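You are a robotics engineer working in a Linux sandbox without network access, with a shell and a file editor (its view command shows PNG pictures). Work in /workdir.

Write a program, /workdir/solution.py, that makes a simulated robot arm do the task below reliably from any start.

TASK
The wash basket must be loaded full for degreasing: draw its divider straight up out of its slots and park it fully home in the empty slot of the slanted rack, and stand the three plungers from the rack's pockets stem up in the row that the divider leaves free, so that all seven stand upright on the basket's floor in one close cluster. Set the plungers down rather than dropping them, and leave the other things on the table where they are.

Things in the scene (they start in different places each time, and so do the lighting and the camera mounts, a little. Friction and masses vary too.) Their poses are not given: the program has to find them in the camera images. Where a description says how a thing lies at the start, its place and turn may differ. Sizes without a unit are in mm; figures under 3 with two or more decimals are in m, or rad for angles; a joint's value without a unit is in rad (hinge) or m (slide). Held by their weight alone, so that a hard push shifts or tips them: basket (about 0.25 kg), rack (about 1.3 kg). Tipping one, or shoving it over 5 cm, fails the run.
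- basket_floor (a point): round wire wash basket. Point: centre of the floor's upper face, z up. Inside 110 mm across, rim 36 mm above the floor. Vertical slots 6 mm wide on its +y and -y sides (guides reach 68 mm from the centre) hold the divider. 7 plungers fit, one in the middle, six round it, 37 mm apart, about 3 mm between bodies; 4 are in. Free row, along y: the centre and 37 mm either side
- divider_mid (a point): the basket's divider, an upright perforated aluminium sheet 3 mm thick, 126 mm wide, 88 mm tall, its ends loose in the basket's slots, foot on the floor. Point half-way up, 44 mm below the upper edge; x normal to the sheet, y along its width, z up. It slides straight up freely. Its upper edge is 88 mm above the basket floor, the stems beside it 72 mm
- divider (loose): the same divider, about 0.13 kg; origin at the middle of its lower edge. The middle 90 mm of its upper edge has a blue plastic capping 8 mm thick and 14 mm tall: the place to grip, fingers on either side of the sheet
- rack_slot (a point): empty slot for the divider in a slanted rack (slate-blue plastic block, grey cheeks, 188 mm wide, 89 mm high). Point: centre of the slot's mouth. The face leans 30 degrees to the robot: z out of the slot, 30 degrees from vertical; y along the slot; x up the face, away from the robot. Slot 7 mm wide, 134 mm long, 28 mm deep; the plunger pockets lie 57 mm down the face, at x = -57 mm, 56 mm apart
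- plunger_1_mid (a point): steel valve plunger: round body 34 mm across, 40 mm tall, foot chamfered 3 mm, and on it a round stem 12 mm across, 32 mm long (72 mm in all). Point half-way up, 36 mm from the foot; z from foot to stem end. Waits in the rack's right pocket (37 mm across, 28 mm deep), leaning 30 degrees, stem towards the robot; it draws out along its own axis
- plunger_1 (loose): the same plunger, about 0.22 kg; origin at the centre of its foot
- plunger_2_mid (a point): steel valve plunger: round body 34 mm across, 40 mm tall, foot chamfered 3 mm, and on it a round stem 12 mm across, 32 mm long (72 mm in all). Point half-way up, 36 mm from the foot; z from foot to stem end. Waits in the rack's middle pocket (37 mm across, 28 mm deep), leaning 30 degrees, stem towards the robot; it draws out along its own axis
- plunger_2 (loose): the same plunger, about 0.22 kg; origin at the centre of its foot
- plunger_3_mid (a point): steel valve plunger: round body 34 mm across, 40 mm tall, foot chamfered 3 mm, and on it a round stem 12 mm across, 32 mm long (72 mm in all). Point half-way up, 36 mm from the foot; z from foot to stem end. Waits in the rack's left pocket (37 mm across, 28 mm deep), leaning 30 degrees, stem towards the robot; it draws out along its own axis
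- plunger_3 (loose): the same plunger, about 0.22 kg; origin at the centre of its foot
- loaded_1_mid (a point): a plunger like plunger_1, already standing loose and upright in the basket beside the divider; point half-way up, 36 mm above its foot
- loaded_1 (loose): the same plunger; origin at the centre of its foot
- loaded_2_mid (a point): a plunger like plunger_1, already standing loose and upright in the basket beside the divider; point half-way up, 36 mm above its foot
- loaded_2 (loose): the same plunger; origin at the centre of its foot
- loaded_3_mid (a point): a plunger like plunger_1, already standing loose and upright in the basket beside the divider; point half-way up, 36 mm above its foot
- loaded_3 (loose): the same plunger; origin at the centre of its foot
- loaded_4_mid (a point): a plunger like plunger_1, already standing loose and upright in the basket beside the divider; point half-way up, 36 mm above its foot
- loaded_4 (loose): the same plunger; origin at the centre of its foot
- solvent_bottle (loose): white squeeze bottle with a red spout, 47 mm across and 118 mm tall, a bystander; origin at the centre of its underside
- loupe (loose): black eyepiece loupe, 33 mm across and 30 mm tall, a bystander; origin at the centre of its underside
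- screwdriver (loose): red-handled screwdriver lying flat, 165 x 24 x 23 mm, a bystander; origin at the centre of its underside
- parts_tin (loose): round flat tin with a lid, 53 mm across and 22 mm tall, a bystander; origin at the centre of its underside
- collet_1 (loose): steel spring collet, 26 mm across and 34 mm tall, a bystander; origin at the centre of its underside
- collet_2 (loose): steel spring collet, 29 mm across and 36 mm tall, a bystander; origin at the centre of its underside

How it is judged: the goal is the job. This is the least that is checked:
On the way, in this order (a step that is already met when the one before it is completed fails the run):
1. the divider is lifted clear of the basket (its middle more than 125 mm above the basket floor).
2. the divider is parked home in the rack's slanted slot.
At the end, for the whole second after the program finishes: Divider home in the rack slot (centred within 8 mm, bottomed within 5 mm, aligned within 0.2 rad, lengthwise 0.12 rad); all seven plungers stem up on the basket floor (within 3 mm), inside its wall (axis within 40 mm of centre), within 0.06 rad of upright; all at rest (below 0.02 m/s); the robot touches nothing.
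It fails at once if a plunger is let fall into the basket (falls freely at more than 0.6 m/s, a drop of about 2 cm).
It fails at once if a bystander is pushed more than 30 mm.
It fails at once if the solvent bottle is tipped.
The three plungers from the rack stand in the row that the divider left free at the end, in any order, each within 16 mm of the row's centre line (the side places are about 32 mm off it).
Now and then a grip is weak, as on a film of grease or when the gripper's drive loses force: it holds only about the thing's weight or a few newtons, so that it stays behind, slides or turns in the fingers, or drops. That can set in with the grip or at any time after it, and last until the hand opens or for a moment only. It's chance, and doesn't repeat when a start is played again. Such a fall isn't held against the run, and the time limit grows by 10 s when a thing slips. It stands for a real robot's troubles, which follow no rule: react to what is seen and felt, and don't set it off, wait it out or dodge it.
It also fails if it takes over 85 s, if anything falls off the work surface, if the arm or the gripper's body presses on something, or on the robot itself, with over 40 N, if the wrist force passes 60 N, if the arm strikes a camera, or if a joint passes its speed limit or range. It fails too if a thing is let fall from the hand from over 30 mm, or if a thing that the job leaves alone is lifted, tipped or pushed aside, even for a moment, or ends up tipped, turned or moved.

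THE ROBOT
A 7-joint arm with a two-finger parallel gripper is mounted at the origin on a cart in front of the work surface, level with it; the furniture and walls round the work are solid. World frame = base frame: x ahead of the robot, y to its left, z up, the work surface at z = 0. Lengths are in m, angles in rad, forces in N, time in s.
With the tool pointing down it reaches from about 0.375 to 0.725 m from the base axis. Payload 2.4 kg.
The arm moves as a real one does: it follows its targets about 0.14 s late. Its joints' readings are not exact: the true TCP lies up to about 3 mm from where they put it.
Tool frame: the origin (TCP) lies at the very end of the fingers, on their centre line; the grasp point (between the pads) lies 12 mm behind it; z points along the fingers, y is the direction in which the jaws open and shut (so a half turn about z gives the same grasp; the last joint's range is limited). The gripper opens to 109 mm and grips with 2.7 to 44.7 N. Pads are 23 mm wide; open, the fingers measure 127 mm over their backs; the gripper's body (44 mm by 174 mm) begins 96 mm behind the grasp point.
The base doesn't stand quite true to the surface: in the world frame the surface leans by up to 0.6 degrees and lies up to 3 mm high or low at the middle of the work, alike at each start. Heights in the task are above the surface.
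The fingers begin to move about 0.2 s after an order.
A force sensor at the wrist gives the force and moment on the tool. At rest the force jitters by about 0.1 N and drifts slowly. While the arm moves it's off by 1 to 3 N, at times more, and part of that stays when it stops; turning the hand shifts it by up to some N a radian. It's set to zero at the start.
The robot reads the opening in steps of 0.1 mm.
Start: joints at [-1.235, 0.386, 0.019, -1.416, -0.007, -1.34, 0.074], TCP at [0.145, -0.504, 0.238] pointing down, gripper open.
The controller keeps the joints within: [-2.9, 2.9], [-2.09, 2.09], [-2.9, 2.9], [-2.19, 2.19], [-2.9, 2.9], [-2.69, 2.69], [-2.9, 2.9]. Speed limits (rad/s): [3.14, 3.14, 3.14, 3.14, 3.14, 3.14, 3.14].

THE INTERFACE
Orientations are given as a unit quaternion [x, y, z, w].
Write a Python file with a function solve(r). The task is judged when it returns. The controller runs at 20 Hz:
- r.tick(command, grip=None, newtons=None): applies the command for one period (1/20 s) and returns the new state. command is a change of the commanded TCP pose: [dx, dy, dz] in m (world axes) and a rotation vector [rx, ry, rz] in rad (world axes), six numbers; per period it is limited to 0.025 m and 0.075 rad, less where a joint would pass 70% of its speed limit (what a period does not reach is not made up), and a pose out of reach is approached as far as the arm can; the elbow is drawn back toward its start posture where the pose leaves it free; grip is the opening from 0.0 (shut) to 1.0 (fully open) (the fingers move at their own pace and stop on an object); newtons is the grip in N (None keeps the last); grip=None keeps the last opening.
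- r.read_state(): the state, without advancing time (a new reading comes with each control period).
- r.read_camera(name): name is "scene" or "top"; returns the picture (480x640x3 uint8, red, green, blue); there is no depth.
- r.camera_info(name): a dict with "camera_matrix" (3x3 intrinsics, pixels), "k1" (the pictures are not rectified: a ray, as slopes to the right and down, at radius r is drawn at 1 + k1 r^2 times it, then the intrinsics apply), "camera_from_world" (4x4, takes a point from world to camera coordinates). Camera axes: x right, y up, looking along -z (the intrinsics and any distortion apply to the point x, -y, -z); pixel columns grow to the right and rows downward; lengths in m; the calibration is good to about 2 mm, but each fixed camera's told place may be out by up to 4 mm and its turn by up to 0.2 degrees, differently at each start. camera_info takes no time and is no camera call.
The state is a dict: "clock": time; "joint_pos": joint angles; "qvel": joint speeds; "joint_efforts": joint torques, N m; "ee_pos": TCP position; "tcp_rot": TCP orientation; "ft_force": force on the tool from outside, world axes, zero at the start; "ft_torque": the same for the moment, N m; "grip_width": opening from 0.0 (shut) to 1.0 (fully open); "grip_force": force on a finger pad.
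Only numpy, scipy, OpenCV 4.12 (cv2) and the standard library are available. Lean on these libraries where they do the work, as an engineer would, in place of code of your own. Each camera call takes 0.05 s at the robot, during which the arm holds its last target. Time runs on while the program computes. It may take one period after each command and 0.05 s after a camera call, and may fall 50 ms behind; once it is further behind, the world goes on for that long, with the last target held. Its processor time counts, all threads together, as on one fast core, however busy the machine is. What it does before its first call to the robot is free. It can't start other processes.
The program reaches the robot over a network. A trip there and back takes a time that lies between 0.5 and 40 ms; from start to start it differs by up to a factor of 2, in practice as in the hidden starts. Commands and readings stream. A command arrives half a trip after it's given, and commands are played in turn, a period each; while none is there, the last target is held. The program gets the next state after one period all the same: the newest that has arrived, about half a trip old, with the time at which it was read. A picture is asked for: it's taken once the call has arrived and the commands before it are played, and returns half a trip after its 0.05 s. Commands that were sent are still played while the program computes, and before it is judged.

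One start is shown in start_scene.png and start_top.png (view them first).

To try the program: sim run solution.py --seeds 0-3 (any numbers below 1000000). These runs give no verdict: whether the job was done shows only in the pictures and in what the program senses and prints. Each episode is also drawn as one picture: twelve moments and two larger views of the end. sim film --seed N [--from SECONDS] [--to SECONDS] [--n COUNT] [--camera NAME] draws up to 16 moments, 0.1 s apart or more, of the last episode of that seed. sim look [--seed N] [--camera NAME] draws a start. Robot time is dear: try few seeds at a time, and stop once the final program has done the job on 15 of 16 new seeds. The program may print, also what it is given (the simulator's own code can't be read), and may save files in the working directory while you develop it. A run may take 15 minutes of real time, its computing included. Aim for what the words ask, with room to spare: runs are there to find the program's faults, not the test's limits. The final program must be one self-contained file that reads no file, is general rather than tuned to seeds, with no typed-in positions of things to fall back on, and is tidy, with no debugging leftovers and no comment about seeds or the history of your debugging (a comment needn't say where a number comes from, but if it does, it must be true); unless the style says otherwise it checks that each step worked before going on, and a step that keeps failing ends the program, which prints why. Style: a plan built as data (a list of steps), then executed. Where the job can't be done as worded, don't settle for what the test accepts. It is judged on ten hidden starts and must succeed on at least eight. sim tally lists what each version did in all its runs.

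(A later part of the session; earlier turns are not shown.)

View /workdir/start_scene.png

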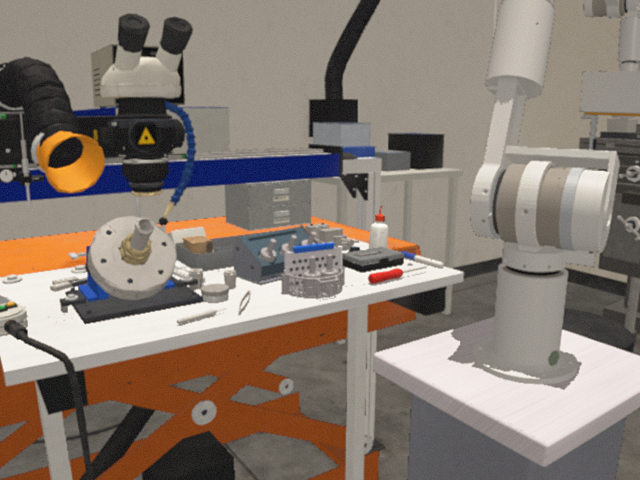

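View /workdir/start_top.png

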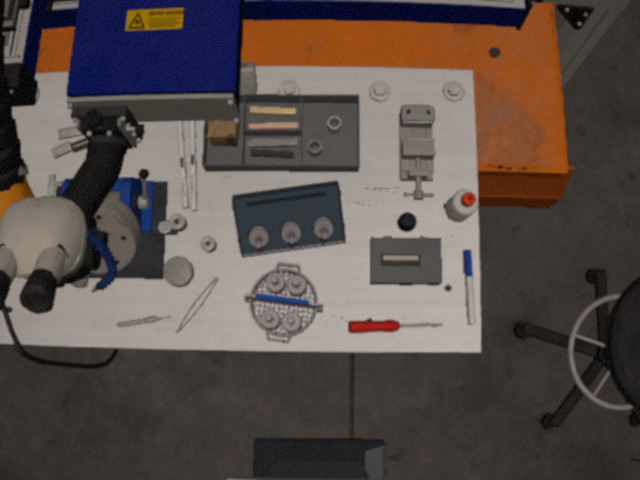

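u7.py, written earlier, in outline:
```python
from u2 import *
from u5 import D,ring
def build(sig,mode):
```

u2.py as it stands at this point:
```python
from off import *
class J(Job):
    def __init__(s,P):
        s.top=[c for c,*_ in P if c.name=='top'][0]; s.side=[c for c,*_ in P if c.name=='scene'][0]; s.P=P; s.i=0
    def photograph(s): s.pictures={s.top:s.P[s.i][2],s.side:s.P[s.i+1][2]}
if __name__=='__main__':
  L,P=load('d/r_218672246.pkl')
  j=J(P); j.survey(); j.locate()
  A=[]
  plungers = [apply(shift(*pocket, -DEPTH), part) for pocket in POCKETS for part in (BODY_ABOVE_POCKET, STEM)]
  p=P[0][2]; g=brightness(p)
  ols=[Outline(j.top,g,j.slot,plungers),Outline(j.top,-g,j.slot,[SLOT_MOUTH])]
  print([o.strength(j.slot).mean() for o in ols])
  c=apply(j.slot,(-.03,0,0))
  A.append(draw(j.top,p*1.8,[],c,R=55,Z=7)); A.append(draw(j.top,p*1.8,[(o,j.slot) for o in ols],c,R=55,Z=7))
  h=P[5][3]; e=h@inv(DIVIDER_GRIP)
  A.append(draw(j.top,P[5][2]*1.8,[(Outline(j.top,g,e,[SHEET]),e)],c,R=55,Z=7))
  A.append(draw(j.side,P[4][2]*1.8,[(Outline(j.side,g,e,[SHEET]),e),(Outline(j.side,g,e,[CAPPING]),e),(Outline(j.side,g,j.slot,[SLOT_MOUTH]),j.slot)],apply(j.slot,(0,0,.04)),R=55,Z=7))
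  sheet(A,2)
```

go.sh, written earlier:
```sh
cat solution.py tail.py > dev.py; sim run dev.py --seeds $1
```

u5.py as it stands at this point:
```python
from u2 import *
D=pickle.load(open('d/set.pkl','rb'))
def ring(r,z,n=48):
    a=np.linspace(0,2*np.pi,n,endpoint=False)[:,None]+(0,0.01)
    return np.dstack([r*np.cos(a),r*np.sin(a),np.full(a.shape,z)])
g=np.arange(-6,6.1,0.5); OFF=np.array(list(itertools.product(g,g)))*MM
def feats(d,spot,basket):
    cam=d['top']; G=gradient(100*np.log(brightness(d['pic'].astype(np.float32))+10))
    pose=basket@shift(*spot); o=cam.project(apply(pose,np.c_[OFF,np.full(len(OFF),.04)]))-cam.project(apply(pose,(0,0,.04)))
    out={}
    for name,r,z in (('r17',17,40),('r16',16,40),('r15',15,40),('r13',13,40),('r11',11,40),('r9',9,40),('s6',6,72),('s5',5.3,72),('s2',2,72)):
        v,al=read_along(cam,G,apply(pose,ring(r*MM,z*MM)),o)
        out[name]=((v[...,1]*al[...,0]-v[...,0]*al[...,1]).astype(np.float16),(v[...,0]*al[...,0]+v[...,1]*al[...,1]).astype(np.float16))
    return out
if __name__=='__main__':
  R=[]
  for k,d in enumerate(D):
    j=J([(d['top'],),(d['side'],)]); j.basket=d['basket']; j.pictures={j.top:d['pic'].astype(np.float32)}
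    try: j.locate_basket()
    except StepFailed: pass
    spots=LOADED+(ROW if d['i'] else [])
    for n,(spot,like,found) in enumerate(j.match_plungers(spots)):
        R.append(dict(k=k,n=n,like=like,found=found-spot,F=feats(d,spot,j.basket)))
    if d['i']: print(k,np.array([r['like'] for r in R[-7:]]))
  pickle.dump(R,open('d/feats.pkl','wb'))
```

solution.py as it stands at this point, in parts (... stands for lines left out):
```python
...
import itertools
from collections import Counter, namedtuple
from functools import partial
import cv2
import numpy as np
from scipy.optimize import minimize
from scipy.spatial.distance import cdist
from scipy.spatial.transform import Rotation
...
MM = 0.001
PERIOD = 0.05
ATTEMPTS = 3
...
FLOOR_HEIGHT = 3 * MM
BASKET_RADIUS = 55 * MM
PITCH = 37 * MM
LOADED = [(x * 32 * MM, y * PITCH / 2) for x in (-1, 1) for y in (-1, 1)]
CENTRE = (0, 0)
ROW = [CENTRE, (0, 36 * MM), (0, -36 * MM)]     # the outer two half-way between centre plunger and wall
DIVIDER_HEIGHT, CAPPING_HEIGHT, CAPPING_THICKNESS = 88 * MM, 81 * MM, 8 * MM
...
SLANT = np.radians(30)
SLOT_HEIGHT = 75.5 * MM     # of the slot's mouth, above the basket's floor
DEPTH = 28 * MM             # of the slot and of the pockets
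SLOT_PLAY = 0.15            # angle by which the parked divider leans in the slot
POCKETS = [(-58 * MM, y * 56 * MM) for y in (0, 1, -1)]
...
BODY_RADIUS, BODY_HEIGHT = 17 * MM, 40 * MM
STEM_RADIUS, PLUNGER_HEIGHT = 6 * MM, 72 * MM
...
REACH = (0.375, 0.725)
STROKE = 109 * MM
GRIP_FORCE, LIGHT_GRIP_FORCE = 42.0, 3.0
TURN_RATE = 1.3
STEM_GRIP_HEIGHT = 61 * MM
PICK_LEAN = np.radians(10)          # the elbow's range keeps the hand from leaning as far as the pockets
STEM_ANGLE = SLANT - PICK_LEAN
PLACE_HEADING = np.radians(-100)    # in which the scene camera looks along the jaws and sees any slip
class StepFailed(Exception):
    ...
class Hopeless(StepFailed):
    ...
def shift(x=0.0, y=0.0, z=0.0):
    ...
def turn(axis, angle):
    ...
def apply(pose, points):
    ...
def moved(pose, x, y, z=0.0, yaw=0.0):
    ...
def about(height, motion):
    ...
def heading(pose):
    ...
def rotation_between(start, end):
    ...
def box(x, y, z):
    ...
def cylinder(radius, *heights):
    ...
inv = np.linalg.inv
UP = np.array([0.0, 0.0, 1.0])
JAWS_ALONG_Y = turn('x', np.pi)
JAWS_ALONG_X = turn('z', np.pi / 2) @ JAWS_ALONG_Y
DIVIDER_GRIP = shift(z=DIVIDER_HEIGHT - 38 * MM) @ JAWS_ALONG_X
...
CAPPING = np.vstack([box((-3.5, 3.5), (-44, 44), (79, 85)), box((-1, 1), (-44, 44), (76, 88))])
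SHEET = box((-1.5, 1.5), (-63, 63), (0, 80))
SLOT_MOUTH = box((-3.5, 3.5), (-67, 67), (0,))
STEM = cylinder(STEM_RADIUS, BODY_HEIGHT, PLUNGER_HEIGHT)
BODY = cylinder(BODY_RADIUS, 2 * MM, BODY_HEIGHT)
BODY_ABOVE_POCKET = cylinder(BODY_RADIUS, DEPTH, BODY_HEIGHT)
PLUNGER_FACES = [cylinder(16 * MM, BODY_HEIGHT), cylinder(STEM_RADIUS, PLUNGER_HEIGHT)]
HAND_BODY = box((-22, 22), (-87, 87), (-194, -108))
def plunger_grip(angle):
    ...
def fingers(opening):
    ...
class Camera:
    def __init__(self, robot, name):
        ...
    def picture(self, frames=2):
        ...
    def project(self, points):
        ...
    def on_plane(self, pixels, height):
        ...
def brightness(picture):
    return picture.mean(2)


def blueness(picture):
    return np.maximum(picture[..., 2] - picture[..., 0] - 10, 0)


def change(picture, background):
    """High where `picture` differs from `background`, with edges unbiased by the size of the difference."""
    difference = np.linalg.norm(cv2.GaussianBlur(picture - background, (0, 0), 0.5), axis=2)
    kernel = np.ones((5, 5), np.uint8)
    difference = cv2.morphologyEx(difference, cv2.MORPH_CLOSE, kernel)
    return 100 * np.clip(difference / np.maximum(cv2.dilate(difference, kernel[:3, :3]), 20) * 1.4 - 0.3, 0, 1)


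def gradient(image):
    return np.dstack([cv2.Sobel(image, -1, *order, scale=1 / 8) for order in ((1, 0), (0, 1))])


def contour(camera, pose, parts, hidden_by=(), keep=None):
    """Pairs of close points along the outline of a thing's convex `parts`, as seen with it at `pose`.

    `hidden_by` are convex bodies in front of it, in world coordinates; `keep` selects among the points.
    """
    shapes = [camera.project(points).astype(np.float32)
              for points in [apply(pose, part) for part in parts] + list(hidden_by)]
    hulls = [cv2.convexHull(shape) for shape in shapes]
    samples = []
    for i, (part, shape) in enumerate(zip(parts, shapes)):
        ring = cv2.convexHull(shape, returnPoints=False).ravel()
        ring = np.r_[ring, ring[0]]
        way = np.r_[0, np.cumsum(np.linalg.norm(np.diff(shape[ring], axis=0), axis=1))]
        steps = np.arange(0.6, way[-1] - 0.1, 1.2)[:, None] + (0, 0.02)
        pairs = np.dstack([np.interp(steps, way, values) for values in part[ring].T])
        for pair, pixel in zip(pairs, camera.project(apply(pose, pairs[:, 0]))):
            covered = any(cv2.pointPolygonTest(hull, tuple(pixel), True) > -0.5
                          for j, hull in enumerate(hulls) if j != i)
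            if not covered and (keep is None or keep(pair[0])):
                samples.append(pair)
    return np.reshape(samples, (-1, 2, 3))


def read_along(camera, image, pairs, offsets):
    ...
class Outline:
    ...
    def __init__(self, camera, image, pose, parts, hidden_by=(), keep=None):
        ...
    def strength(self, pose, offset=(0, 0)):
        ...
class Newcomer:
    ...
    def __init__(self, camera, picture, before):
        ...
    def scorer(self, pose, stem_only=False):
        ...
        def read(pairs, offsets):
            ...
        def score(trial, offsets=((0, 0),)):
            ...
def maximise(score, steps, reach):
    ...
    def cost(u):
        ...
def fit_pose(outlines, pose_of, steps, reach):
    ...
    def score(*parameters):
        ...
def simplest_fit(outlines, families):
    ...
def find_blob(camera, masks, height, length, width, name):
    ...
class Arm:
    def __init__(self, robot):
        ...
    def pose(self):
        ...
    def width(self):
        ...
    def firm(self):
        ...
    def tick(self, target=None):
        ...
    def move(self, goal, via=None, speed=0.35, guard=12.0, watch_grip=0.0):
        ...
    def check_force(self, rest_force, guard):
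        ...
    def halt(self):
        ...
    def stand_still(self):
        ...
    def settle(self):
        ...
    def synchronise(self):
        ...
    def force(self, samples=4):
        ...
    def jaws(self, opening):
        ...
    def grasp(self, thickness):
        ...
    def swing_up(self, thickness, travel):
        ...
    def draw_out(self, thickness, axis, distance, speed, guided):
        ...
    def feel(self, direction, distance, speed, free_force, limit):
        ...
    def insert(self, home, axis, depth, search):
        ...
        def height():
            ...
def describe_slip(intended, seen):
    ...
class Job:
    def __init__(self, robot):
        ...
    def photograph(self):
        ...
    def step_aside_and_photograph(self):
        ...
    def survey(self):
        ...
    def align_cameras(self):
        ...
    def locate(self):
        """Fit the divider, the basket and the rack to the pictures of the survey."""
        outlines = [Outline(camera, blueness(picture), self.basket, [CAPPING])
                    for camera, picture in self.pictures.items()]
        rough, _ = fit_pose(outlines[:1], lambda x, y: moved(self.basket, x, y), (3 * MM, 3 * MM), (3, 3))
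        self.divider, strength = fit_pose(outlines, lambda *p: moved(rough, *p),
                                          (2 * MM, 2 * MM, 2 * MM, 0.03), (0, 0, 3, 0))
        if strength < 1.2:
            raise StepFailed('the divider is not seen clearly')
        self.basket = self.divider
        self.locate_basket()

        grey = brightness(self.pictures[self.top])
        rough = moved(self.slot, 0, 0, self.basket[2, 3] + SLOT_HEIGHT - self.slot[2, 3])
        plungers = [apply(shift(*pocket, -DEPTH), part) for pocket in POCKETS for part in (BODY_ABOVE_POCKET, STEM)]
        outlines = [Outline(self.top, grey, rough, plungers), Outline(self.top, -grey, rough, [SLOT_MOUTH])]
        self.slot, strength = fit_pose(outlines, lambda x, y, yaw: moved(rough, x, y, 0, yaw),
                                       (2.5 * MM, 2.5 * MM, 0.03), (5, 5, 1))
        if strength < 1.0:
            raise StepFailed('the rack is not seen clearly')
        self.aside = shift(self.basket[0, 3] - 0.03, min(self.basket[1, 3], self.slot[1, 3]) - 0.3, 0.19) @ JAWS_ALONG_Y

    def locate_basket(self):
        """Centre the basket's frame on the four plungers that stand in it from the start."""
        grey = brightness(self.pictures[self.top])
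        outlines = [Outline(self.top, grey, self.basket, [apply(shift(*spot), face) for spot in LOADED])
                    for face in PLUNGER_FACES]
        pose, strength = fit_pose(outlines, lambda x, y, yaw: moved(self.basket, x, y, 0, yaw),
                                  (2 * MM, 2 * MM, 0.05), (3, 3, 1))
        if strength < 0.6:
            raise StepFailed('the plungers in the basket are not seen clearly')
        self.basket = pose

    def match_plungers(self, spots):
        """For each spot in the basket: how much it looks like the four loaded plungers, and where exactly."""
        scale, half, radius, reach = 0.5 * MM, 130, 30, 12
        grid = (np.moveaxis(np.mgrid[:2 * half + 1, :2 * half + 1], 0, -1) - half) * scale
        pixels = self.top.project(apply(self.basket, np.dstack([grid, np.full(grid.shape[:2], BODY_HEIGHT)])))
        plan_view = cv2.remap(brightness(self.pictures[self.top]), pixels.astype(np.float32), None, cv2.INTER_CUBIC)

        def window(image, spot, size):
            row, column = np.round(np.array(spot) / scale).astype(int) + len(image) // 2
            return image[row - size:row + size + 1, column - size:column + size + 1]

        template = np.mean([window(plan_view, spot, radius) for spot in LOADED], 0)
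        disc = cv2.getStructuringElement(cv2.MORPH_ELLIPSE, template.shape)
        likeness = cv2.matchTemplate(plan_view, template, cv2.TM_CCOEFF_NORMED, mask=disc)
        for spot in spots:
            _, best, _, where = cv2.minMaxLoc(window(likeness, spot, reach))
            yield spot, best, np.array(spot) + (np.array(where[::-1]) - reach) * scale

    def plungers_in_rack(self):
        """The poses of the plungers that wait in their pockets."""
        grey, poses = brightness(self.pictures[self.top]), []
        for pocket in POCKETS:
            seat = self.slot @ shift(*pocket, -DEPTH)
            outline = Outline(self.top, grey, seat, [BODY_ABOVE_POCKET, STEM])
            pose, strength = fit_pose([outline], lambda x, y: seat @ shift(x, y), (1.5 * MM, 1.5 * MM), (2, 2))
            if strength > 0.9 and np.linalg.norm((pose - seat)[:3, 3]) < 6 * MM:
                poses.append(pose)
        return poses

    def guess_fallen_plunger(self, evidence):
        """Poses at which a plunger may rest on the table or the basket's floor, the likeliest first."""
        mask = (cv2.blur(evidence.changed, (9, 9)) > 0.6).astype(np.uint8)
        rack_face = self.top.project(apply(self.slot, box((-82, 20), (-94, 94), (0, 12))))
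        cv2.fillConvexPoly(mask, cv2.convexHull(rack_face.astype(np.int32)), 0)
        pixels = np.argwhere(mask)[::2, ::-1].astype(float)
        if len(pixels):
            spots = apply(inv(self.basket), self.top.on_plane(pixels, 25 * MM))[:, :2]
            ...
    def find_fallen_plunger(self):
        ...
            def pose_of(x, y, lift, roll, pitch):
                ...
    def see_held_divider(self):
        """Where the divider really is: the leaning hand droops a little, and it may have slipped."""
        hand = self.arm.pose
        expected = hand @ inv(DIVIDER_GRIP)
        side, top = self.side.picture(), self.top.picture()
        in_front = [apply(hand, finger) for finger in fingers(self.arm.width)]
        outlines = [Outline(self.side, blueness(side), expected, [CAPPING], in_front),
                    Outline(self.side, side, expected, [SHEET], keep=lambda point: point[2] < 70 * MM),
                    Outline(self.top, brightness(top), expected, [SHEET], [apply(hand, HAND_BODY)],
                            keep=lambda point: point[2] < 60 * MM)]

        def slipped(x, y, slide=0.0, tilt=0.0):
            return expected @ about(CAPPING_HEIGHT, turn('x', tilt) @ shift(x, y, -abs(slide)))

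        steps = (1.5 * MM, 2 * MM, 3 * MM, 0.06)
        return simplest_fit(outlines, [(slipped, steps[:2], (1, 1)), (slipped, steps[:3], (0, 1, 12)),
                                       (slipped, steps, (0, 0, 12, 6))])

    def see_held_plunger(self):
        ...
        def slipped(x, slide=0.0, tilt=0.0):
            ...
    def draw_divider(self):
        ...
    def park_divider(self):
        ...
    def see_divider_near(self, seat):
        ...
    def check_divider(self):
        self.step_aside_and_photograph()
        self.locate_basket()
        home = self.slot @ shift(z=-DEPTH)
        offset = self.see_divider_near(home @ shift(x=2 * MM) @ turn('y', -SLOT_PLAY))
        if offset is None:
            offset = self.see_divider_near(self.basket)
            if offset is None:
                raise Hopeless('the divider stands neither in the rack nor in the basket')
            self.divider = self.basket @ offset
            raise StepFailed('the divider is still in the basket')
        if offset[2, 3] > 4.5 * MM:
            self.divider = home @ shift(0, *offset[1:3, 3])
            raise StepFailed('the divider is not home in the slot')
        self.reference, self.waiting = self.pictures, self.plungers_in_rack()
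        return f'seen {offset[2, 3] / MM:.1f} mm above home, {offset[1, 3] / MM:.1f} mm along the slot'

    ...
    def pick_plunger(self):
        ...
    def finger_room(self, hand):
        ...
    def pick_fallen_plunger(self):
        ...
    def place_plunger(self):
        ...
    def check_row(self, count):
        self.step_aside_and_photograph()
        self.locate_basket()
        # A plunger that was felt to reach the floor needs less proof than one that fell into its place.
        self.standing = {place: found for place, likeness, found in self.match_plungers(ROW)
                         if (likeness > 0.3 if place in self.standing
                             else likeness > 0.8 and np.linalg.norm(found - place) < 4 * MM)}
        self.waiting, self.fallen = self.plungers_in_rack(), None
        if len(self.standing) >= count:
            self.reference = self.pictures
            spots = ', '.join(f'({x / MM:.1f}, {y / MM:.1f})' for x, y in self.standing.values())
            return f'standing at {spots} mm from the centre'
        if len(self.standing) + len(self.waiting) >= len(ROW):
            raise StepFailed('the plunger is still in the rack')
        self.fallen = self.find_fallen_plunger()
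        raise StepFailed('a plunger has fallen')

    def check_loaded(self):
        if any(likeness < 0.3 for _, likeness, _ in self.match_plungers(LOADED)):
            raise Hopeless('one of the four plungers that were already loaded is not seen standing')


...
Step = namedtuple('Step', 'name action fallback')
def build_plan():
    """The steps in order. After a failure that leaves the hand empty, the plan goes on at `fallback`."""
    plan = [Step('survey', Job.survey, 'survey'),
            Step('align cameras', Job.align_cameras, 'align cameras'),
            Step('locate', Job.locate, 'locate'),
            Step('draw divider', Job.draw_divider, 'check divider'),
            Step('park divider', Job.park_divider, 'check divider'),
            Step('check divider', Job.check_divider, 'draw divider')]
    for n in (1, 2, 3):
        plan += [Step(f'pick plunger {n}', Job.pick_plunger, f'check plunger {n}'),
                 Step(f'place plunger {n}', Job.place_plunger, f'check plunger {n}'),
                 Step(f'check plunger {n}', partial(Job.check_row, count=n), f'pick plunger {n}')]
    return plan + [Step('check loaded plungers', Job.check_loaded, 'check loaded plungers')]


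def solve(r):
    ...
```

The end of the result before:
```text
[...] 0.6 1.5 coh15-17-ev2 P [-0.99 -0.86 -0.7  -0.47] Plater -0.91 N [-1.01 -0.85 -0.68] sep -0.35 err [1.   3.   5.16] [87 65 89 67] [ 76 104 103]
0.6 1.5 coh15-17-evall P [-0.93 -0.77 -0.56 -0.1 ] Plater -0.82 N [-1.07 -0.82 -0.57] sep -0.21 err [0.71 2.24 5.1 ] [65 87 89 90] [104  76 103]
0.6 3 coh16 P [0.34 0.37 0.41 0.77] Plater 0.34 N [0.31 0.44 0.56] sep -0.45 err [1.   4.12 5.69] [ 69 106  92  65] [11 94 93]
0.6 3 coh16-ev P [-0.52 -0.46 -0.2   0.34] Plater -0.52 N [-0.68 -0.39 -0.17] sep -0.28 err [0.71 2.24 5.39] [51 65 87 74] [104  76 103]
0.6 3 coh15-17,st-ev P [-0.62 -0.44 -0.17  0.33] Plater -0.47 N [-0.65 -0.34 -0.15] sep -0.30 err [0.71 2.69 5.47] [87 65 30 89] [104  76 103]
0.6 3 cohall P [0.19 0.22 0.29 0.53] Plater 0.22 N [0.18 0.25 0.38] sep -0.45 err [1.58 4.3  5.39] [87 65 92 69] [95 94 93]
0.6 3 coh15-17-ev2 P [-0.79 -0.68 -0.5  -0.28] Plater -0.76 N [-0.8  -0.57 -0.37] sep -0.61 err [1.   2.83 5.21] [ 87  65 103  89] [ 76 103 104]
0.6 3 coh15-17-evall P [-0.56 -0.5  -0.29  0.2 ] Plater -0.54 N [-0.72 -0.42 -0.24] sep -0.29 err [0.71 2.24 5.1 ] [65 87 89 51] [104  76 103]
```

```bash
cd /workdir && cat > u8.py <<'E'
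from u7 import *
def match(d,basket,spots,n,sig,wr,radius=34,mode='mean'):
    top=d['top']; scale, half, reach = 0.5 * MM, 130, 10
    grid = (np.moveaxis(np.mgrid[:2 * half + 1, :2 * half + 1], 0, -1) - half) * scale
    pixels = top.project(apply(basket, np.dstack([grid, np.full(grid.shape[:2], BODY_HEIGHT)])))
    v = cv2.remap(brightness(d['pic'].astype(np.float32)), pixels.astype(np.float32), None, cv2.INTER_CUBIC)
    if sig: v=cv2.GaussianBlur(v,(0,0),sig)
    gx,gy=np.moveaxis(gradient(v)*3.4,2,0); e=gx*gx+gy*gy
    f=np.dstack([gx*gx-gy*gy,2*gx*gy,wr*e])/(e+n*n)[...,None]
    def window(image, spot, size):
        row, column = np.round(np.array(spot) / scale).astype(int) + len(image) // 2
        return image[row - size:row + size + 1, column - size:column + size + 1]
    t=np.mean([window(f,s,radius) for s in LOADED],0); disc=cv2.getStructuringElement(cv2.MORPH_ELLIPSE,t.shape[:2])
    like=cv2.matchTemplate(f,t,cv2.TM_CCOEFF_NORMED,mask=disc)
    return [window(like,s,reach) for s in spots]
import u7
g=np.arange(-5,5.1,.5); u7.OFF=np.array(list(itertools.product(g,g)))*MM
for n,sig,wr,radius in [(2,0,0,34),(2,0,1,34),(2,0,2,34),(4,0,1,34),(4,0,2,34),(1,0,1,34),(3,1.5,1.5,34),(3,0,1.5,30),(3,0,1.5,36)]:
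    s=np.array([w.ravel() for k,d in enumerate(D) for w in match(d,B[k],LOADED+(ROW if d['i'] else []),n,sig,wr,radius)])
    rep(str((n,sig,wr,radius)),s); row=np.array([r['n']>3 for r in R]); m=s.max(1); print('   row P',np.sort(m[row&(lab=='P')])[:4],K[row&(lab=='P')][np.argsort(m[row&(lab=='P')])[:4]],'E',np.sort(m[lab=='E'])[-3:],'111',m[K==121])
E
python3 u8.py
```

```text
(2, 0, 0, 34) P [0.17 0.58 0.67 0.82] Plater 0.17 N [0.12 0.19 0.3 ] sep 0.39 err [0.5  1.5  4.36] [103  65  87  90] [94 95 93]
   row P [0.17 0.54 0.61 0.62] [103  90  76 118] E [0.2  0.2  0.24] 111 [0.67 0.63 0.68 0.62 0.1  0.09 0.19]
(2, 0, 1, 34) P [0.16 0.57 0.66 0.81] Plater 0.16 N [0.12 0.19 0.29] sep 0.40 err [0.5  1.5  4.34] [103  65  87  90] [94 95 93]
   row P [0.16 0.54 0.61 0.61] [103  90  76 118] E [0.19 0.2  0.23] 111 [0.66 0.63 0.68 0.62 0.09 0.09 0.18]
(2, 0, 2, 34) P [0.14 0.56 0.65 0.81] Plater 0.14 N [0.11 0.18 0.27] sep 0.40 err [0.5  1.5  3.74] [103  65  87  90] [73 95 93]
   row P [0.14 0.55 0.6  0.61] [103  90 118  76] E [0.18 0.18 0.2 ] 111 [0.66 0.63 0.68 0.63 0.07 0.09 0.16]
(4, 0, 1, 34) P [0.16 0.58 0.67 0.84] Plater 0.16 N [0.12 0.19 0.3 ] sep 0.38 err [0.5  1.5  4.02] [103  65  87 123] [94 95 93]
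   row P [0.16 0.63 0.64 0.67] [103  90 118 119] E [0.19 0.21 0.23] 111 [0.68 0.63 0.72 0.64 0.08 0.1  0.17]
(4, 0, 2, 34) P [0.15 0.58 0.65 0.83] Plater 0.15 N [0.11 0.17 0.29] sep 0.39 err [0.5  1.12 3.67] [103  65  87 123] [95 94 93]
   row P [0.15 0.62 0.64 0.65] [103 118  90 119] E [0.17 0.18 0.19] 111 [0.66 0.62 0.72 0.65 0.05 0.09 0.15]
(1, 0, 1, 34) P [0.15 0.56 0.65 0.8 ] Plater 0.15 N [0.11 0.19 0.28] sep 0.39 err [0.5  1.58 4.36] [103  90  65  87] [73 95 93]
   row P [0.15 0.48 0.56 0.6 ] [103  90  76 118] E [0.19 0.19 0.22] 111 [0.64 0.62 0.66 0.61 0.09 0.09 0.18]
(3, 1.5, 1.5, 34) P [0.16 0.62 0.7  0.86] Plater 0.16 N [0.12 0.2  0.31] sep 0.39 err [0.5  1.12 3.67] [103  65  87 104] [94 95 93]
   row P [0.16 0.66 0.67 0.7 ] [103 118  90 119] E [0.21 0.22 0.23] 111 [0.69 0.66 0.75 0.69 0.06 0.09 0.16]
(3, 0, 1.5, 30) P [0.12 0.59 0.65 0.82] Plater 0.12 N [0.12 0.19 0.32] sep 0.34 err [0.5  1.12 4.12] [103  87  65  90] [94 93 95]
   row P [0.12 0.54 0.61 0.62] [103  90  76 104] E [0.2  0.21 0.21] 111 [0.66 0.64 0.71 0.61 0.08 0.1  0.19]
(3, 0, 1.5, 36) P [0.14 0.57 0.64 0.81] Plater 0.14 N [0.11 0.18 0.28] sep 0.42 err [0.5  1.5  4.16] [103  87  65  70] [95 73 93]
   row P [0.14 0.59 0.59 0.62] [103  90 118 119] E [0.19 0.19 0.21] 111 [0.65 0.62 0.69 0.63 0.05 0.09 0.15]
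```

```bash
cd /workdir && cat > u9.py <<'E'
from u2 import *
from u5 import D,ring
import time
def fit(d,n,rim,w,start):
    cam=d['top']; G=gradient(brightness(d['pic'].astype(np.float32)))
    pairs=np.array([apply(shift(*s),ring(r*MM,BODY_HEIGHT,32)) for r in (rim,14,12,10) for s in LOADED]).reshape(-1,2,3)
    def score(*p):
        v,al=read_along(cam,G,apply(moved(start,p[0],p[1],0,p[2]),pairs),[(0,0)])
        a=((v[...,1]*al[...,0]-v[...,0]*al[...,1])**2).reshape(4,-1); b=((v*al).sum(2)**2).reshape(4,-1)
        return (a[0]/(a[0]+b[0]+n*n)).mean()*w-(b/(b+n*n)).mean()
    p,s=maximise(score,(2*MM,2*MM,.05),(3,3,1)); return moved(start,p[0],p[1],0,p[2]),s
old=[]
for d in D:
    j=J([(d['top'],),(d['side'],)]); j.basket=d['basket']; j.pictures={j.top:d['pic'].astype(np.float32)}
    try: j.locate_basket()
    except StepFailed: pass
    old.append(j.basket)
for n,rim,w in [(1.5,16,1),(3,16,1),(1.5,16,.5),(1.5,16,0),(1.5,15.5,.5),(1.5,16.5,.5)]:
    E=[];Sx=[];t=time.time()
    for d,o in zip(D,old):
        p,s=fit(d,n,rim,w,d['divider']); e=inv(o)@p; E.append([*e[:2,3]*1e3,heading(e)*37]); Sx.append(s)
    E=np.array(E); later=np.array([d['i']>0 for d in D]); m=np.linalg.norm(E,axis=1)*later
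    print(n,rim,w,'mean',E[later].mean(0),'sd',E[later].std(0),'worst',np.argsort(m)[-6:],np.sort(m)[-6:],'s',np.sort(np.array(Sx)[later])[:3],'start',np.sort(np.linalg.norm(E,axis=1)[~later])[-3:],(time.time()-t)/124)
print(np.array([[*(inv(d['divider'])@o)[:2,3]*1e3,heading(inv(d['divider'])@o)*37] for d,o in zip(D,old) if d['i']]).std(0))
E
python3 u9.py
cat > u10.py <<'E'
from u2 import *
class A: pass
def warmth(p): return 100*np.log((p[...,0]+10)/(p[...,2]+10))
np.set_printoptions(precision=1)
for f in sorted(glob.glob('d/old/r_*')+glob.glob('d/r_*'),key=lambda f:f[-13:]):
  try:
    L,P=load(f); j=J(P); j.survey(); j.locate()
    i=[k for k in range(4,len(P)-1) if P[k][0].name=='scene' and P[k+1][0].name=='top' and P[k][1]['grip_force']>30][0]
    hand=P[i][3]; e=hand@inv(DIVIDER_GRIP); side,top=P[i][2],P[i+1][2]
    in_front = [apply(hand, finger) for finger in fingers(P[i][1]['grip_width']*STROKE)]
    out=[]
    for im in (brightness(top),warmth(top),2*warmth(top),top[...,0]-top[...,2]):
        ols=[Outline(j.side, blueness(side), e, [CAPPING], in_front),Outline(j.side, side, e, [SHEET], keep=lambda point: point[2] < 70 * MM),Outline(j.top, im, e, [SHEET], [apply(hand, HAND_BODY)],keep=lambda point: point[2] < 60 * MM)]
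        p,s=fit_pose(ols,lambda x,y:e@shift(x,y),(1.5*MM,2*MM),(1,1)); out.append(f'{(inv(e)@p)[:2,3]*1e3} {s:.2f} {ols[2].strength(p).mean():.2f}')
    plungers = [apply(shift(*pocket, -DEPTH), part) for pocket in POCKETS for part in (BODY_ABOVE_POCKET, STEM)]
    print(f[-13:-4],' | '.join(out))
  except Exception as ex: print(f,repr(ex))
E
python3 u10.py
```

```text
1.5 16 1 mean [-0.16 -0.04  0.  ] sd [0.56 0.45 0.52] worst [100  98 122 123  73  70] [1.65 1.7  1.75 1.82 2.56 4.15] s [0.17 0.18 0.22] start [1.13 1.2  1.34] 0.04506157675097065
3 16 1 mean [-0.24 -0.    0.02] sd [0.51 0.44 0.47] worst [104 100 122  98  73  70] [1.42 1.6  1.87 2.23 2.59 3.52] s [0.26 0.28 0.32] start [1.31 1.55 1.78] 0.04464430578293339
1.5 16 0.5 mean [-0.13 -0.05  0.06] sd [0.47 0.45 0.39] worst [123  95  70  98 122  73] [1.64 1.65 1.73 1.8  1.8  2.63] s [-0.19 -0.17 -0.16] start [0.97 0.99 1.31] 0.045668175143580285
1.5 16 0 mean [ 0.05 -0.04  0.06] sd [0.56 0.6  0.52] worst [ 70 104  95  98  90  75] [1.91 2.03 2.09 2.31 2.61 2.86] s [-0.59 -0.57 -0.56] start [1.79 2.72 2.76] 0.04555692980366369
1.5 15.5 0.5 mean [-0.12 -0.08  0.04] sd [0.53 0.43 0.45] worst [  1  95 119  70  73  98] [1.29 1.37 1.43 2.63 2.67 2.8 ] s [-0.2  -0.16 -0.16] start [0.93 1.02 1.28] 0.044851568437391715
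1.5 16.5 0.5 mean [-0.07 -0.06  0.04] sd [0.53 0.47 0.61] worst [122  98  95 123  73  70] [1.75 1.85 2.13 2.42 3.07 4.09] s [-0.19 -0.19 -0.19] start [1.13 1.39 1.52] 0.04484409670675955
[1.38 0.92 0.81]
215180008 [-4.6  1.6] 0.97 0.67 | [-5.1  2.5] 0.90 0.34 | [-4.9  1.5] 0.96 0.64 | [-5.   2.2] 0.89 0.31
215233569 [-6.  1.] 1.20 0.88 | [-14.8   6. ] 1.62 0.14 | [-6.   0.7] 1.15 0.69 | [-14.8   6. ] 1.62 0.13
215233892 [ 4.4 -1.1] 0.91 1.55 | [ 3.5 -0.6] 0.84 1.21 | [ 3.5 -0.5] 1.02 1.86 | [ 3.2 -0.6] 0.81 1.05
215240239 [ 3.6 -1.7] 1.15 2.03 | [ 3.4 -2. ] 1.01 1.51 | [ 3.4 -2. ] 1.21 2.17 | [ 2.9 -2.2] 0.97 1.37
215302846 [ 5.4 -2.6] 1.28 1.68 | [ 4.3 -2.3] 1.11 1.22 | [ 4.2 -2.4] 1.28 1.84 | [ 3.9 -2.2] 1.07 1.15
215311246 [-5.3  1.1] 0.95 0.67 | [ 4.3 -0.3] 0.83 1.57 | [ 4.3 -0.4] 1.04 2.22 | [ 4.  -5.6] 0.73 0.64
215637009 [-2.  -0.5] 1.74 1.67 | [-1.9 -0.8] 1.57 1.07 | [-2.  -0.6] 1.74 1.68 | [-2.2 -0.6] 1.55 1.01
215700710 [-0.9 -0.4] 2.09 2.43 | [-0.5 -0.8] 1.82 1.51 | [-0.5 -0.8] 2.01 2.17 | [-0.9 -0.5] 1.78 1.40
215701569 [-1.2 -0.3] 2.15 1.85 | [-1.  -0.4] 2.06 1.47 | [-1.1 -0.5] 2.23 2.12 | [-1.2 -0.3] 2.05 1.43
215717951 [-1.6 -0.3] 1.86 2.15 | [-1.7 -0.4] 1.74 1.70 | [-1.6 -0.3] 1.92 2.36 | [-1.7 -0.4] 1.70 1.57
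215760301 [-0.7 -1. ] 2.10 2.23 | [-0.6 -1.3] 1.86 1.38 | [-0.6 -1.3] 2.05 2.02 | [-1.  -1.1] 1.81 1.15
215817162 [-1.3 -1.1] 1.57 1.55 | [-1.5 -0.8] 1.48 1.26 | [-1.4 -0.7] 1.67 1.91 | [-1.6 -0.9] 1.39 0.94
215840995 [-0.5 -0.7] 2.13 2.05 | [-0.5 -0.8] 1.89 1.21 | [-0.5 -0.7] 2.07 1.84 | [-0.7 -0.7] 1.85 1.05
215914998 [-1.4  0.1] 1.73 1.60 | [-1.7  0.2] 1.68 1.37 | [-1.8  0.3] 1.87 2.01 | [-1.9  0.3] 1.68 1.35
216045686 [-1.5 -0.2] 1.59 1.49 | [-1.3  0.2] 1.58 1.49 | [-1.3  0.1] 1.76 2.14 | [-1.5 -0.1] 1.50 1.16
216104973 [-0.5 -0.8] 1.99 1.69 | [-0.4 -0.8] 1.87 1.29 | [-0.5 -0.8] 2.06 1.92 | [-0.6 -0.8] 1.84 1.17
216180617 [-0.3 -0.9] 1.69 1.91 | [-0.3 -1.1] 1.53 1.37 | [-0.3 -1. ] 1.72 2.02 | [-0.6 -0.9] 1.46 1.15
216271563 [-0.1 -1.7] 1.82 2.03 | [ 0.2 -1.9] 1.68 1.48 | [ 0.1 -1.8] 1.86 2.15 | [-0.1 -1.8] 1.62 1.26
216368104 [-0.   0.4] 2.13 2.25 | [0.1 0.2] 1.90 1.40 | [0.1 0.2] 2.08 2.05 | [-0.2  0.4] 1.83 1.15
d/old/r_216404948.pkl IndexError('list index out of range')
216488952 [-3.2  0.8] 1.46 1.31 | [-3.1  0.5] 1.39 1.11 | [-2.8 -0.1] 1.58 1.80 | [-3.5  0.9] 1.32 0.81
216562448 [-0.9  0.2] 0.68 0.04 | [-2.2  0.7] 0.67 -0.02 | [-0.6  0.1] 0.66 -0.02 | [-0.6  0.1] 0.66 -0.01
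217132450 [-1.5 -0.2] 1.59 1.48 | [-1.5  0.2] 1.59 1.49 | [-1.5  0.2] 1.77 2.14 | [-1.7  0. ] 1.51 1.19
217231236 [-0.4 -0.8] 2.01 1.68 | [-0.5 -0.7] 1.90 1.32 | [-0.5 -0.7] 2.09 1.95 | [-0.7 -0.7] 1.87 1.19
217355516 [-0.8 -0.1] 1.37 1.75 | [-1.3 -0.2] 1.22 1.11 | [-1.2 -0.2] 1.40 1.74 | [-1.6  0.1] 1.19 0.93
217471356 [-1.7  1. ] 1.68 2.41 | [-1.   0.7] 1.34 1.09 | [-1.   0.7] 1.50 1.70 | [-1.   0.7] 1.37 1.20
217642920 [-0.4 -0.8] 2.01 1.68 | [-0.5 -0.7] 1.90 1.32 | [-0.5 -0.7] 2.09 1.95 | [-0.7 -0.7] 1.87 1.19
217702970 [-0.3 -0.8] 1.70 1.93 | [-0.4 -0.8] 1.55 1.42 | [-0.4 -0.8] 1.73 2.06 | [-0.7 -0.7] 1.47 1.19
217807875 [-1.   0.2] 2.15 2.21 | [-0.9  0.3] 1.93 1.47 | [-0.8  0.2] 2.12 2.14 | [-1.4  0.3] 1.85 1.11
217932388 [-0.6 -0.1] 2.08 1.82 | [-0.6 -0.2] 2.01 1.57 | [-0.6 -0.2] 2.20 2.23 | [-0.8 -0.1] 1.96 1.39
218672246 [ 1.7 -3.6] 1.63 1.40 | [ 1. -3.] 1.40 0.61 | [-0.1 -1.8] 1.53 1.35 | [-0.6 -2.3] 1.38 0.73
```

```bash
cd /workdir && cat > u11.py <<'E'
from u2 import *
from u5 import D
def warmth(p): return 200*np.log((p[...,0]+10)/(p[...,2]+10))
res={}
for k,d in enumerate(D):
    p=d['pic'].astype(np.float32)
    for name,im in (('b',brightness(p)),('w',warmth(p))):
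        for pocket in POCKETS:
            seat = d['slot'] @ shift(*pocket, -DEPTH)
            o = Outline(d['top'], im, seat, [BODY_ABOVE_POCKET, STEM])
            pose, s = fit_pose([o], lambda x, y: seat @ shift(x, y), (1.5 * MM, 1.5 * MM), (2, 2))
            res.setdefault(name,[]).append([k,s,*(inv(seat)@pose)[:2,3]*1e3])
b,w=np.array(res['b']),np.array(res['w'])
pres=(b[:,1]+w[:,1])>2
for n,a in (('b',b),('w',w)):
    print(n,'present',np.sort(a[pres,1])[:8],a[pres][np.argsort(a[pres,1])[:8],0],'med',np.median(a[pres,1]),'empty',np.sort(a[~pres,1])[-6:],'pos',a[pres,2:].mean(0),a[pres,2:].std(0),np.abs(a[pres,2:]).max(0))
print(np.c_[b,w][b[:,0]>=120])
A=[]
for k,d in enumerate(D):
    a=draw(d['top'],d['pic'].astype(np.float32)*1.3,[],apply(d['slot'],(-.035,0,0)),R=56,Z=1.5)[24:144]; cv2.putText(a,str(k),(2,12),0,.45,(255,0,0),1); A.append(a)
sheet(A,11)
E
python3 u11.py
```

View /workdir/d/t.png

```text
b present [1.33 1.39 1.42 1.42 1.42 1.48 1.49 1.49] [ 52.  51. 104. 103. 102. 102. 104. 103.] med 2.1970791816711426 empty [0.34 0.36 0.37 0.37 0.5  0.5 ] pos [-0.16  0.02] [0.46 0.23] [2.58 1.07]
w present [1.28 1.32 1.32 1.33 1.35 1.35 1.36 1.36] [106. 108.  69.  92.  26. 107. 102.  27.] med 1.7486739754676819 empty [0.99 1.04 1.06 1.07 1.1  1.16] pos [ 1.28 -0.13] [1.04 0.31] [7.77 1.05]
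[[120.     1.92  -1.1    0.1  120.     1.9    2.05  -0.46]
 [120.     1.91  -1.06   0.35 120.     1.85   1.78  -0.45]
 [120.     2.12  -1.54  -0.63 120.     1.84   1.76  -0.76]
 [121.     1.75   2.48  -0.7  121.     1.96   3.86  -0.82]
 [121.     1.88  -1.03   0.45 121.     1.86   1.82  -0.49]
 [121.     1.78   0.15   1.07 121.     1.85   2.44  -0.19]
 [122.     1.77   2.58  -0.69 122.     1.95   3.99  -1.02]
 [122.     1.88  -0.97   0.45 122.     1.82   1.99  -0.49]
 [122.     1.69   0.65   0.8  122.     1.87   2.67  -0.11]
 [123.     1.76   2.53  -0.74 123.     1.96   3.89  -1.04]
 [123.     1.9   -0.96   0.35 123.     1.88   1.67  -0.52]
 [123.     1.69   0.74   0.75 123.     1.88   2.55  -0.2 ]]
```

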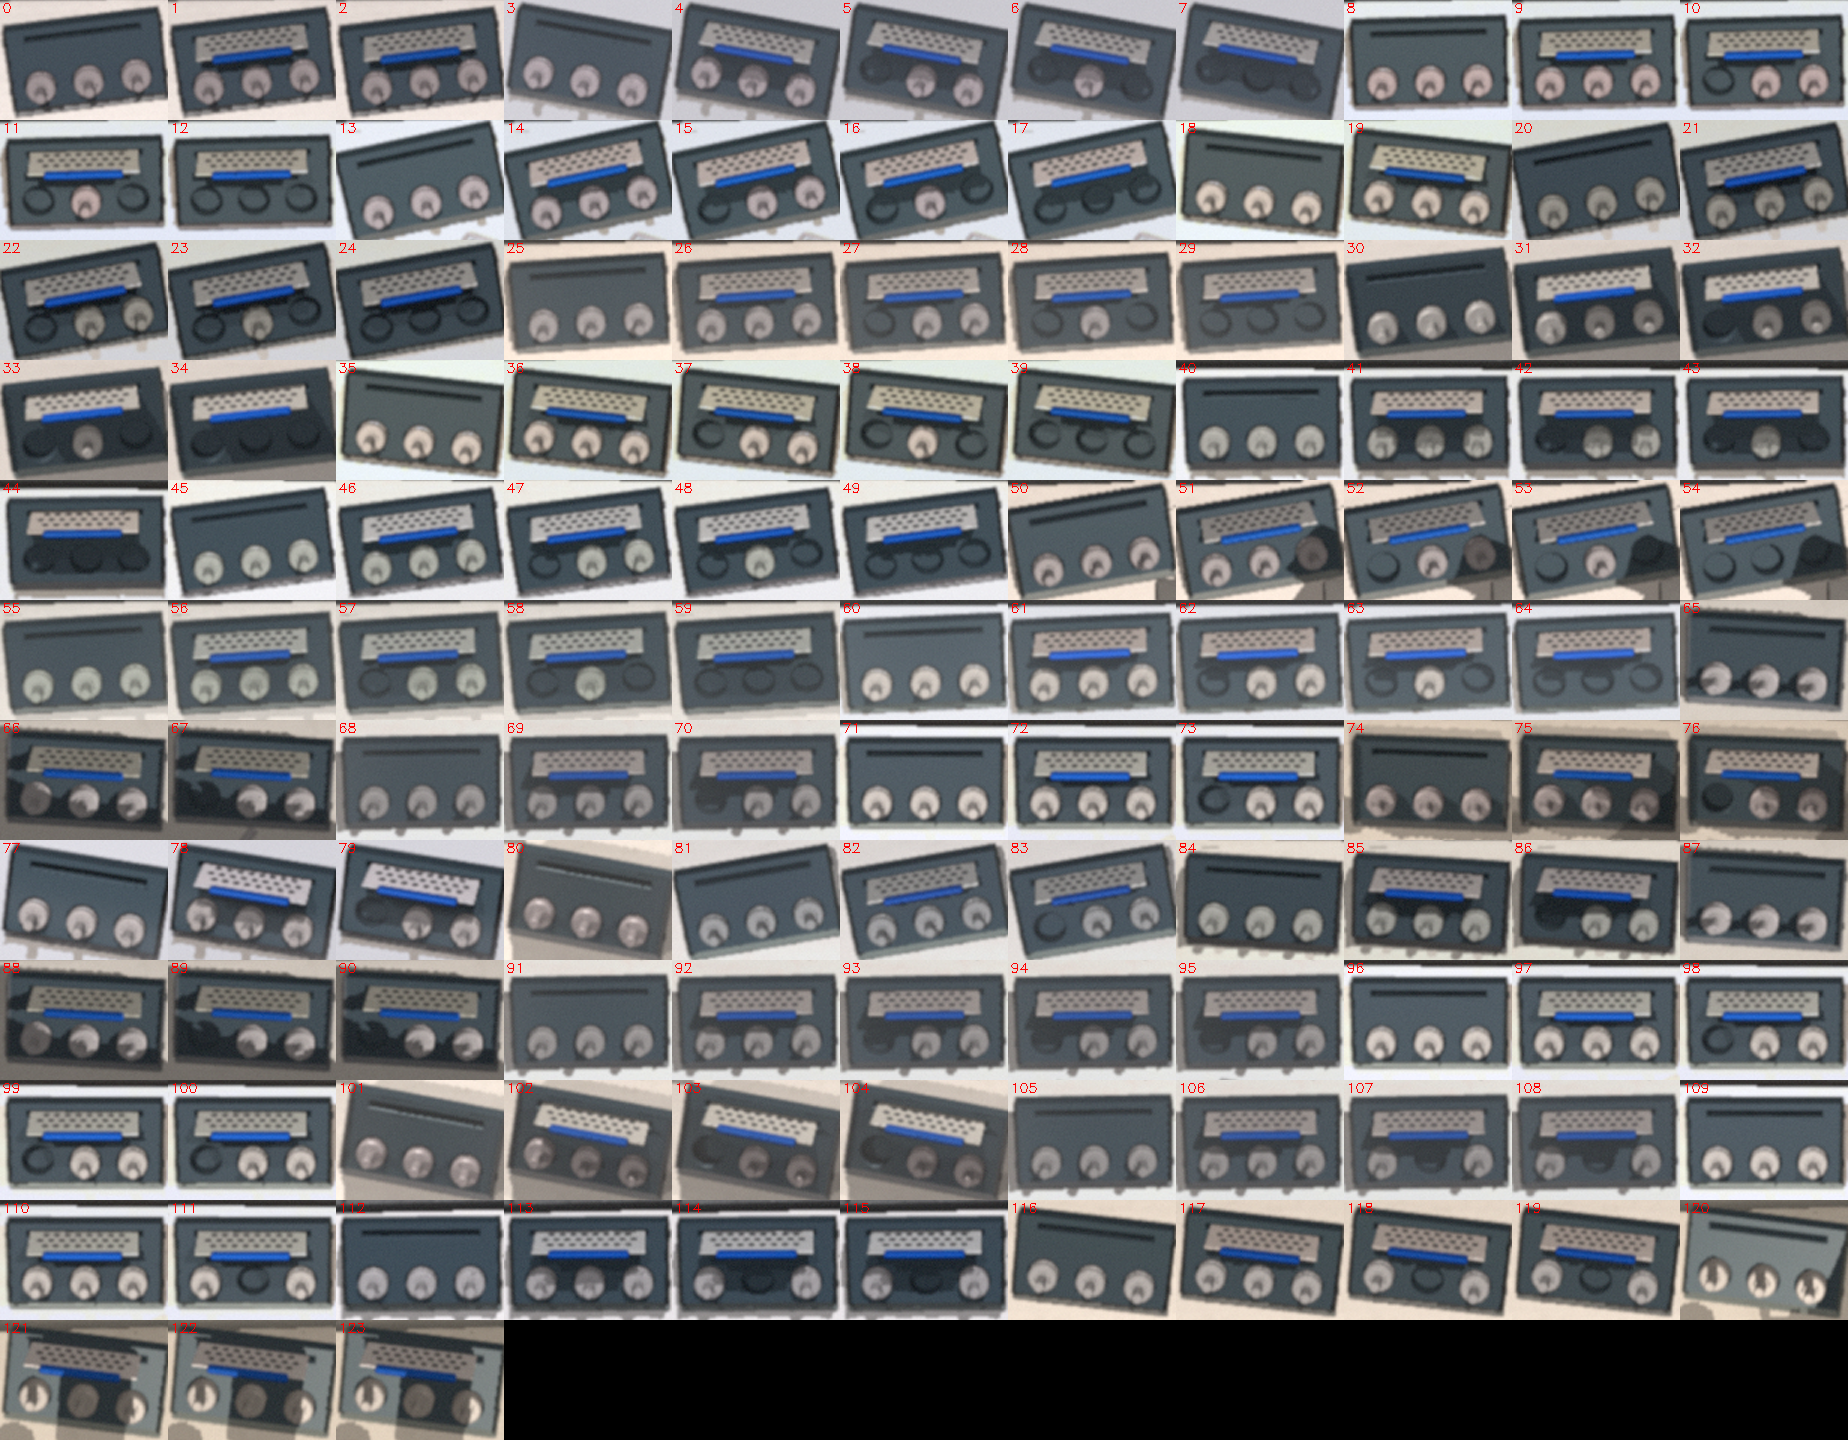

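```bash
cd /workdir && python3 - <<'E'
s=open('solution.py').read()
def rep(a,b):
    global s
    assert s.count(a)==1,a
    s=s.replace(a,b)
def between(a,b,new):
    global s
    i=s.index(a); j=s.index(b,i); s=s[:i]+new+s[j:]
rep('''def change(picture, background):''','''def warmth(picture):
    """High on bare metal and low on the blue rack, in light and in shadow alike."""
    return 200 * np.log((picture[..., 0] + 10) / (picture[..., 2] + 10))


def change(picture, background):''')
rep('''def contour(camera, pose''','''def edge_directions(image, noise):
    """Three layers that tell where edges are and how they run, but not how strong or which side is brighter."""
    gx, gy = np.moveaxis(gradient(image), 2, 0)
    energy = gx ** 2 + gy ** 2
    return np.dstack([gx ** 2 - gy ** 2, 2 * gx * gy, 1.5 * energy]) / (energy + noise ** 2)[..., None]


def contour(camera, pose''')
rep("Outline(self.top, brightness(top), expected, [SHEET]","Outline(self.top, warmth(top), expected, [SHEET]")
rep('''        self.basket = self.divider
        self.locate_basket()
''','''        self.basket = self.divider
''')
rep('"""Fit the divider, the basket and the rack to the pictures of the survey."""','"""Fit the divider, which also marks the basket, and the rack to the pictures of the survey."""')
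between('    def locate_basket(self):','    def plungers_in_rack','''    def locate_basket(self):
        """Centre the basket's frame on the four plungers that stand in it from the start.

        Shadows make them brighter or darker than the mesh, so what is sought is round edges about even tops.
        """
        slopes, noise = gradient(brightness(self.pictures[self.top])), 1.5
        rings = np.array([cylinder(radius * MM, BODY_HEIGHT) for radius in (16, 15, 14, 13, 12, 11, 10)])
        rings = np.stack([rings, apply(turn('z', 0.01), rings)], 2)
        pairs = np.concatenate([apply(shift(*spot), rings) for spot in LOADED], 1)

        def roundness(x, y, yaw):
            points = apply(moved(self.basket, x, y, 0, yaw), pairs.reshape(-1, 2, 3))
            values, direction = read_along(self.top, slopes, points, [(0, 0)])
            energy = (values ** 2).sum(2).reshape(len(rings), -1)
            along = ((values * direction).sum(2) ** 2).reshape(len(rings), -1)
            edge, evenness = (energy - along) / (energy + noise ** 2), noise ** 2 / (along + noise ** 2)
            return 0.5 * edge[0].mean() + evenness.mean()

        (x, y, yaw), score = maximise(roundness, (2 * MM, 2 * MM, 0.05), (3, 3, 1))
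        if score < 0.68:
            raise Hopeless('the plungers in the basket are not seen')
        self.basket = moved(self.basket, x, y, 0, yaw)

    def match_plungers(self, spots):
        """For each spot in the basket: how much it looks like the other loaded plungers, and where exactly."""
        scale, half, radius, reach = 0.5 * MM, 130, 34, 12
        grid = (np.moveaxis(np.mgrid[:2 * half + 1, :2 * half + 1], 0, -1) - half) * scale
        pixels = self.top.project(apply(self.basket, np.dstack([grid, np.full(grid.shape[:2], BODY_HEIGHT)])))
        plan_view = cv2.remap(brightness(self.pictures[self.top]), pixels.astype(np.float32), None, cv2.INTER_CUBIC)
        edges = edge_directions(cv2.GaussianBlur(plan_view, (0, 0), 1.5), 0.9)
        disc = cv2.getStructuringElement(cv2.MORPH_ELLIPSE, (2 * radius + 1, 2 * radius + 1))

        def window(spot, size):
            row, column = np.round(np.array(spot) / scale).astype(int) + half
            return edges[row - size:row + size + 1, column - size:column + size + 1]

        for spot in spots:
            template = np.mean([window(other, radius) for other in LOADED if other != spot], 0)
            likeness = cv2.matchTemplate(window(spot, radius + reach), template, cv2.TM_CCOEFF_NORMED, mask=disc)
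            _, best, _, where = cv2.minMaxLoc(likeness)
            yield spot, best, np.array(spot) + (np.array(where[::-1]) - reach) * scale

''')
rep('''        self.step_aside_and_photograph()
        self.locate_basket()
        home =''','''        self.step_aside_and_photograph()
        home =''')
rep('''            Step('check divider', Job.check_divider, 'draw divider')]''','''            Step('check divider', Job.check_divider, 'draw divider'),
            Step('locate basket', Job.locate_basket, 'locate basket')]''')
open('solution.py','w').write(s)
E
cat > u12.py <<'E'
from u2 import *
from u5 import D
import time, solution as S, before_tidy as O
R=pickle.load(open('d/feats.pkl','rb')); lying={70,73,93,94,95,98,99,100}
lab={(r['k'],r['n']):'P' if r['n']<4 or r['like']>0.8 else ('L' if r['k'] in lying or r['k']==103 else 'E') for r in R}
_m=S.maximise; sc=[]
def m(*a):
    r=_m(*a); sc.append(r[1]); return r
S.maximise=m
out={'P':[],'E':[],'L':[],'loaded':[]}; E=[]; null=[]; true=[]
for k,d in enumerate(D):
    if not d['i']: continue
    j=J([(d['top'],),(d['side'],)]); j.pictures={j.top:d['pic'].astype(np.float32)}
    for off in ((18,0),(0,18)):
        j.basket=d['divider']@shift(off[0]*MM,off[1]*MM)
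        try: j.locate_basket()
        except StepFailed: pass
        null.append(sc[-1])
    j.basket=d['divider']
    try: O.Job.locate_basket(j)
    except O.StepFailed: j.basket=d['basket']
    o=j.basket; j.basket=d['divider']; t=time.time(); j.locate_basket(); true.append((sc[-1],k)); e=inv(o)@j.basket; E.append([*e[:2,3]*1e3,heading(e)*37,k])
    for n,(spot,l,f) in enumerate(j.match_plungers(LOADED+ROW)): out['loaded' if n<4 else lab[k,n]].append((round(l,2),k))
    t=time.time()-t
E=np.array(E); print(t,E.mean(0),E.std(0)); print(E[np.argsort(np.linalg.norm(E[:,:3],axis=1))[-6:]])
print('true',np.array(sorted(true)[:5]).T,'null',np.percentile(null,[50,90,100]))
for k,v in out.items(): print(k,sorted(v)[:7] if k in('P','loaded') else sorted(v)[-5:])
E
python3 u12.py
```

```text
0.10705113410949707 [-0.07 -0.    0.03 61.15] [ 0.53  0.49  0.44 35.89]
[[  1.22  -0.43  -1.06 100.  ]
 [  0.89   0.53  -1.43  70.  ]
 [ -1.06   0.94   1.08  98.  ]
 [ -1.63   1.59   0.3  123.  ]
 [ -1.01   2.47  -0.56 122.  ]
 [ -2.6    0.33   2.22  73.  ]]
true [[  0.82   0.84   0.85   0.85   0.86]
 [ 90.    70.    73.   104.   100.  ]] null [0.56 0.98 1.13]
P [(0.68, 90), (0.72, 119), (0.73, 118), (0.75, 76), (0.75, 104), (0.78, 27), (0.78, 108)]
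E [(0.2, 67), (0.2, 88), (0.2, 118), (0.2, 119), (0.22, 104)]
L [(0.26, 103), (0.3, 94), (0.32, 93), (0.32, 95), (0.33, 73)]
loaded [(0.33, 122), (0.34, 123), (0.35, 123), (0.36, 122), (0.41, 121), (0.41, 121), (0.45, 123)]
```

```bash
cd /workdir && sed -i 's/if (likeness > 0.3 if place in self.standing/if (likeness > 0.25 if place in self.standing/; s/else likeness > 0.8 and/else likeness > 0.6 and/; s/if any(likeness < 0.3 for/if any(likeness < 0.25 for/' solution.py && grep -n "likeness" solution.py && bash go.sh 111
```

```text
676:            likeness = cv2.matchTemplate(window(spot, radius + reach), template, cv2.TM_CCOEFF_NORMED, mask=disc)
677:            _, best, _, where = cv2.minMaxLoc(likeness)
891:        self.standing = {place: found for place, likeness, found in self.match_plungers(ROW)
892:                         if (likeness > 0.25 if place in self.standing
893:                             else likeness > 0.6 and np.linalg.norm(found - place) < 4 * MM)}
905:        if any(likeness < 0.25 for _, likeness, _ in self.match_plungers(LOADED)):
seed 111: stopped at 85.00 s: out of time (85.0 s, 3.02 s of it while the program computed)
  peaks (forces smoothed over 0.04 s; joint_speed as a share of its limit): {'wrist_N': 7.98, 'joint_speed': 0.63}
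  printed:
      0.0 s  survey: done
      3.9 s  align cameras: done
      3.9 s  locate: done
      8.9 s  draw divider: done
     16.4 s  park divider: done
     18.5 s  check divider: seen 0.2 mm above home, 2.8 mm along the slot
     18.5 s  locate basket: done
     23.8 s  pick plunger 1: done
     31.1 s  place plunger 1: done
     33.5 s  check plunger 1: standing at (0.0, 1.0) mm from the centre
    Putting it back for a new grip: the grip weakened.
     40.4 s  pick plunger 2: done
     50.5 s  place plunger 2: done, after it had slid 12 mm and turned 0.42 rad in the fingers
     52.9 s  check plunger 2: a plunger has fallen
     60.2 s  pick plunger 2: done
     67.2 s  place plunger 2: done
     69.5 s  check plunger 2: a plunger has fallen
     77.3 s  pick plunger 2: done
     84.6 s  place plunger 2: done
    saved d/r_219309578.pkl
seed 111 drawn, picture: /workdir/pics/film_56_111.png
1 run
```

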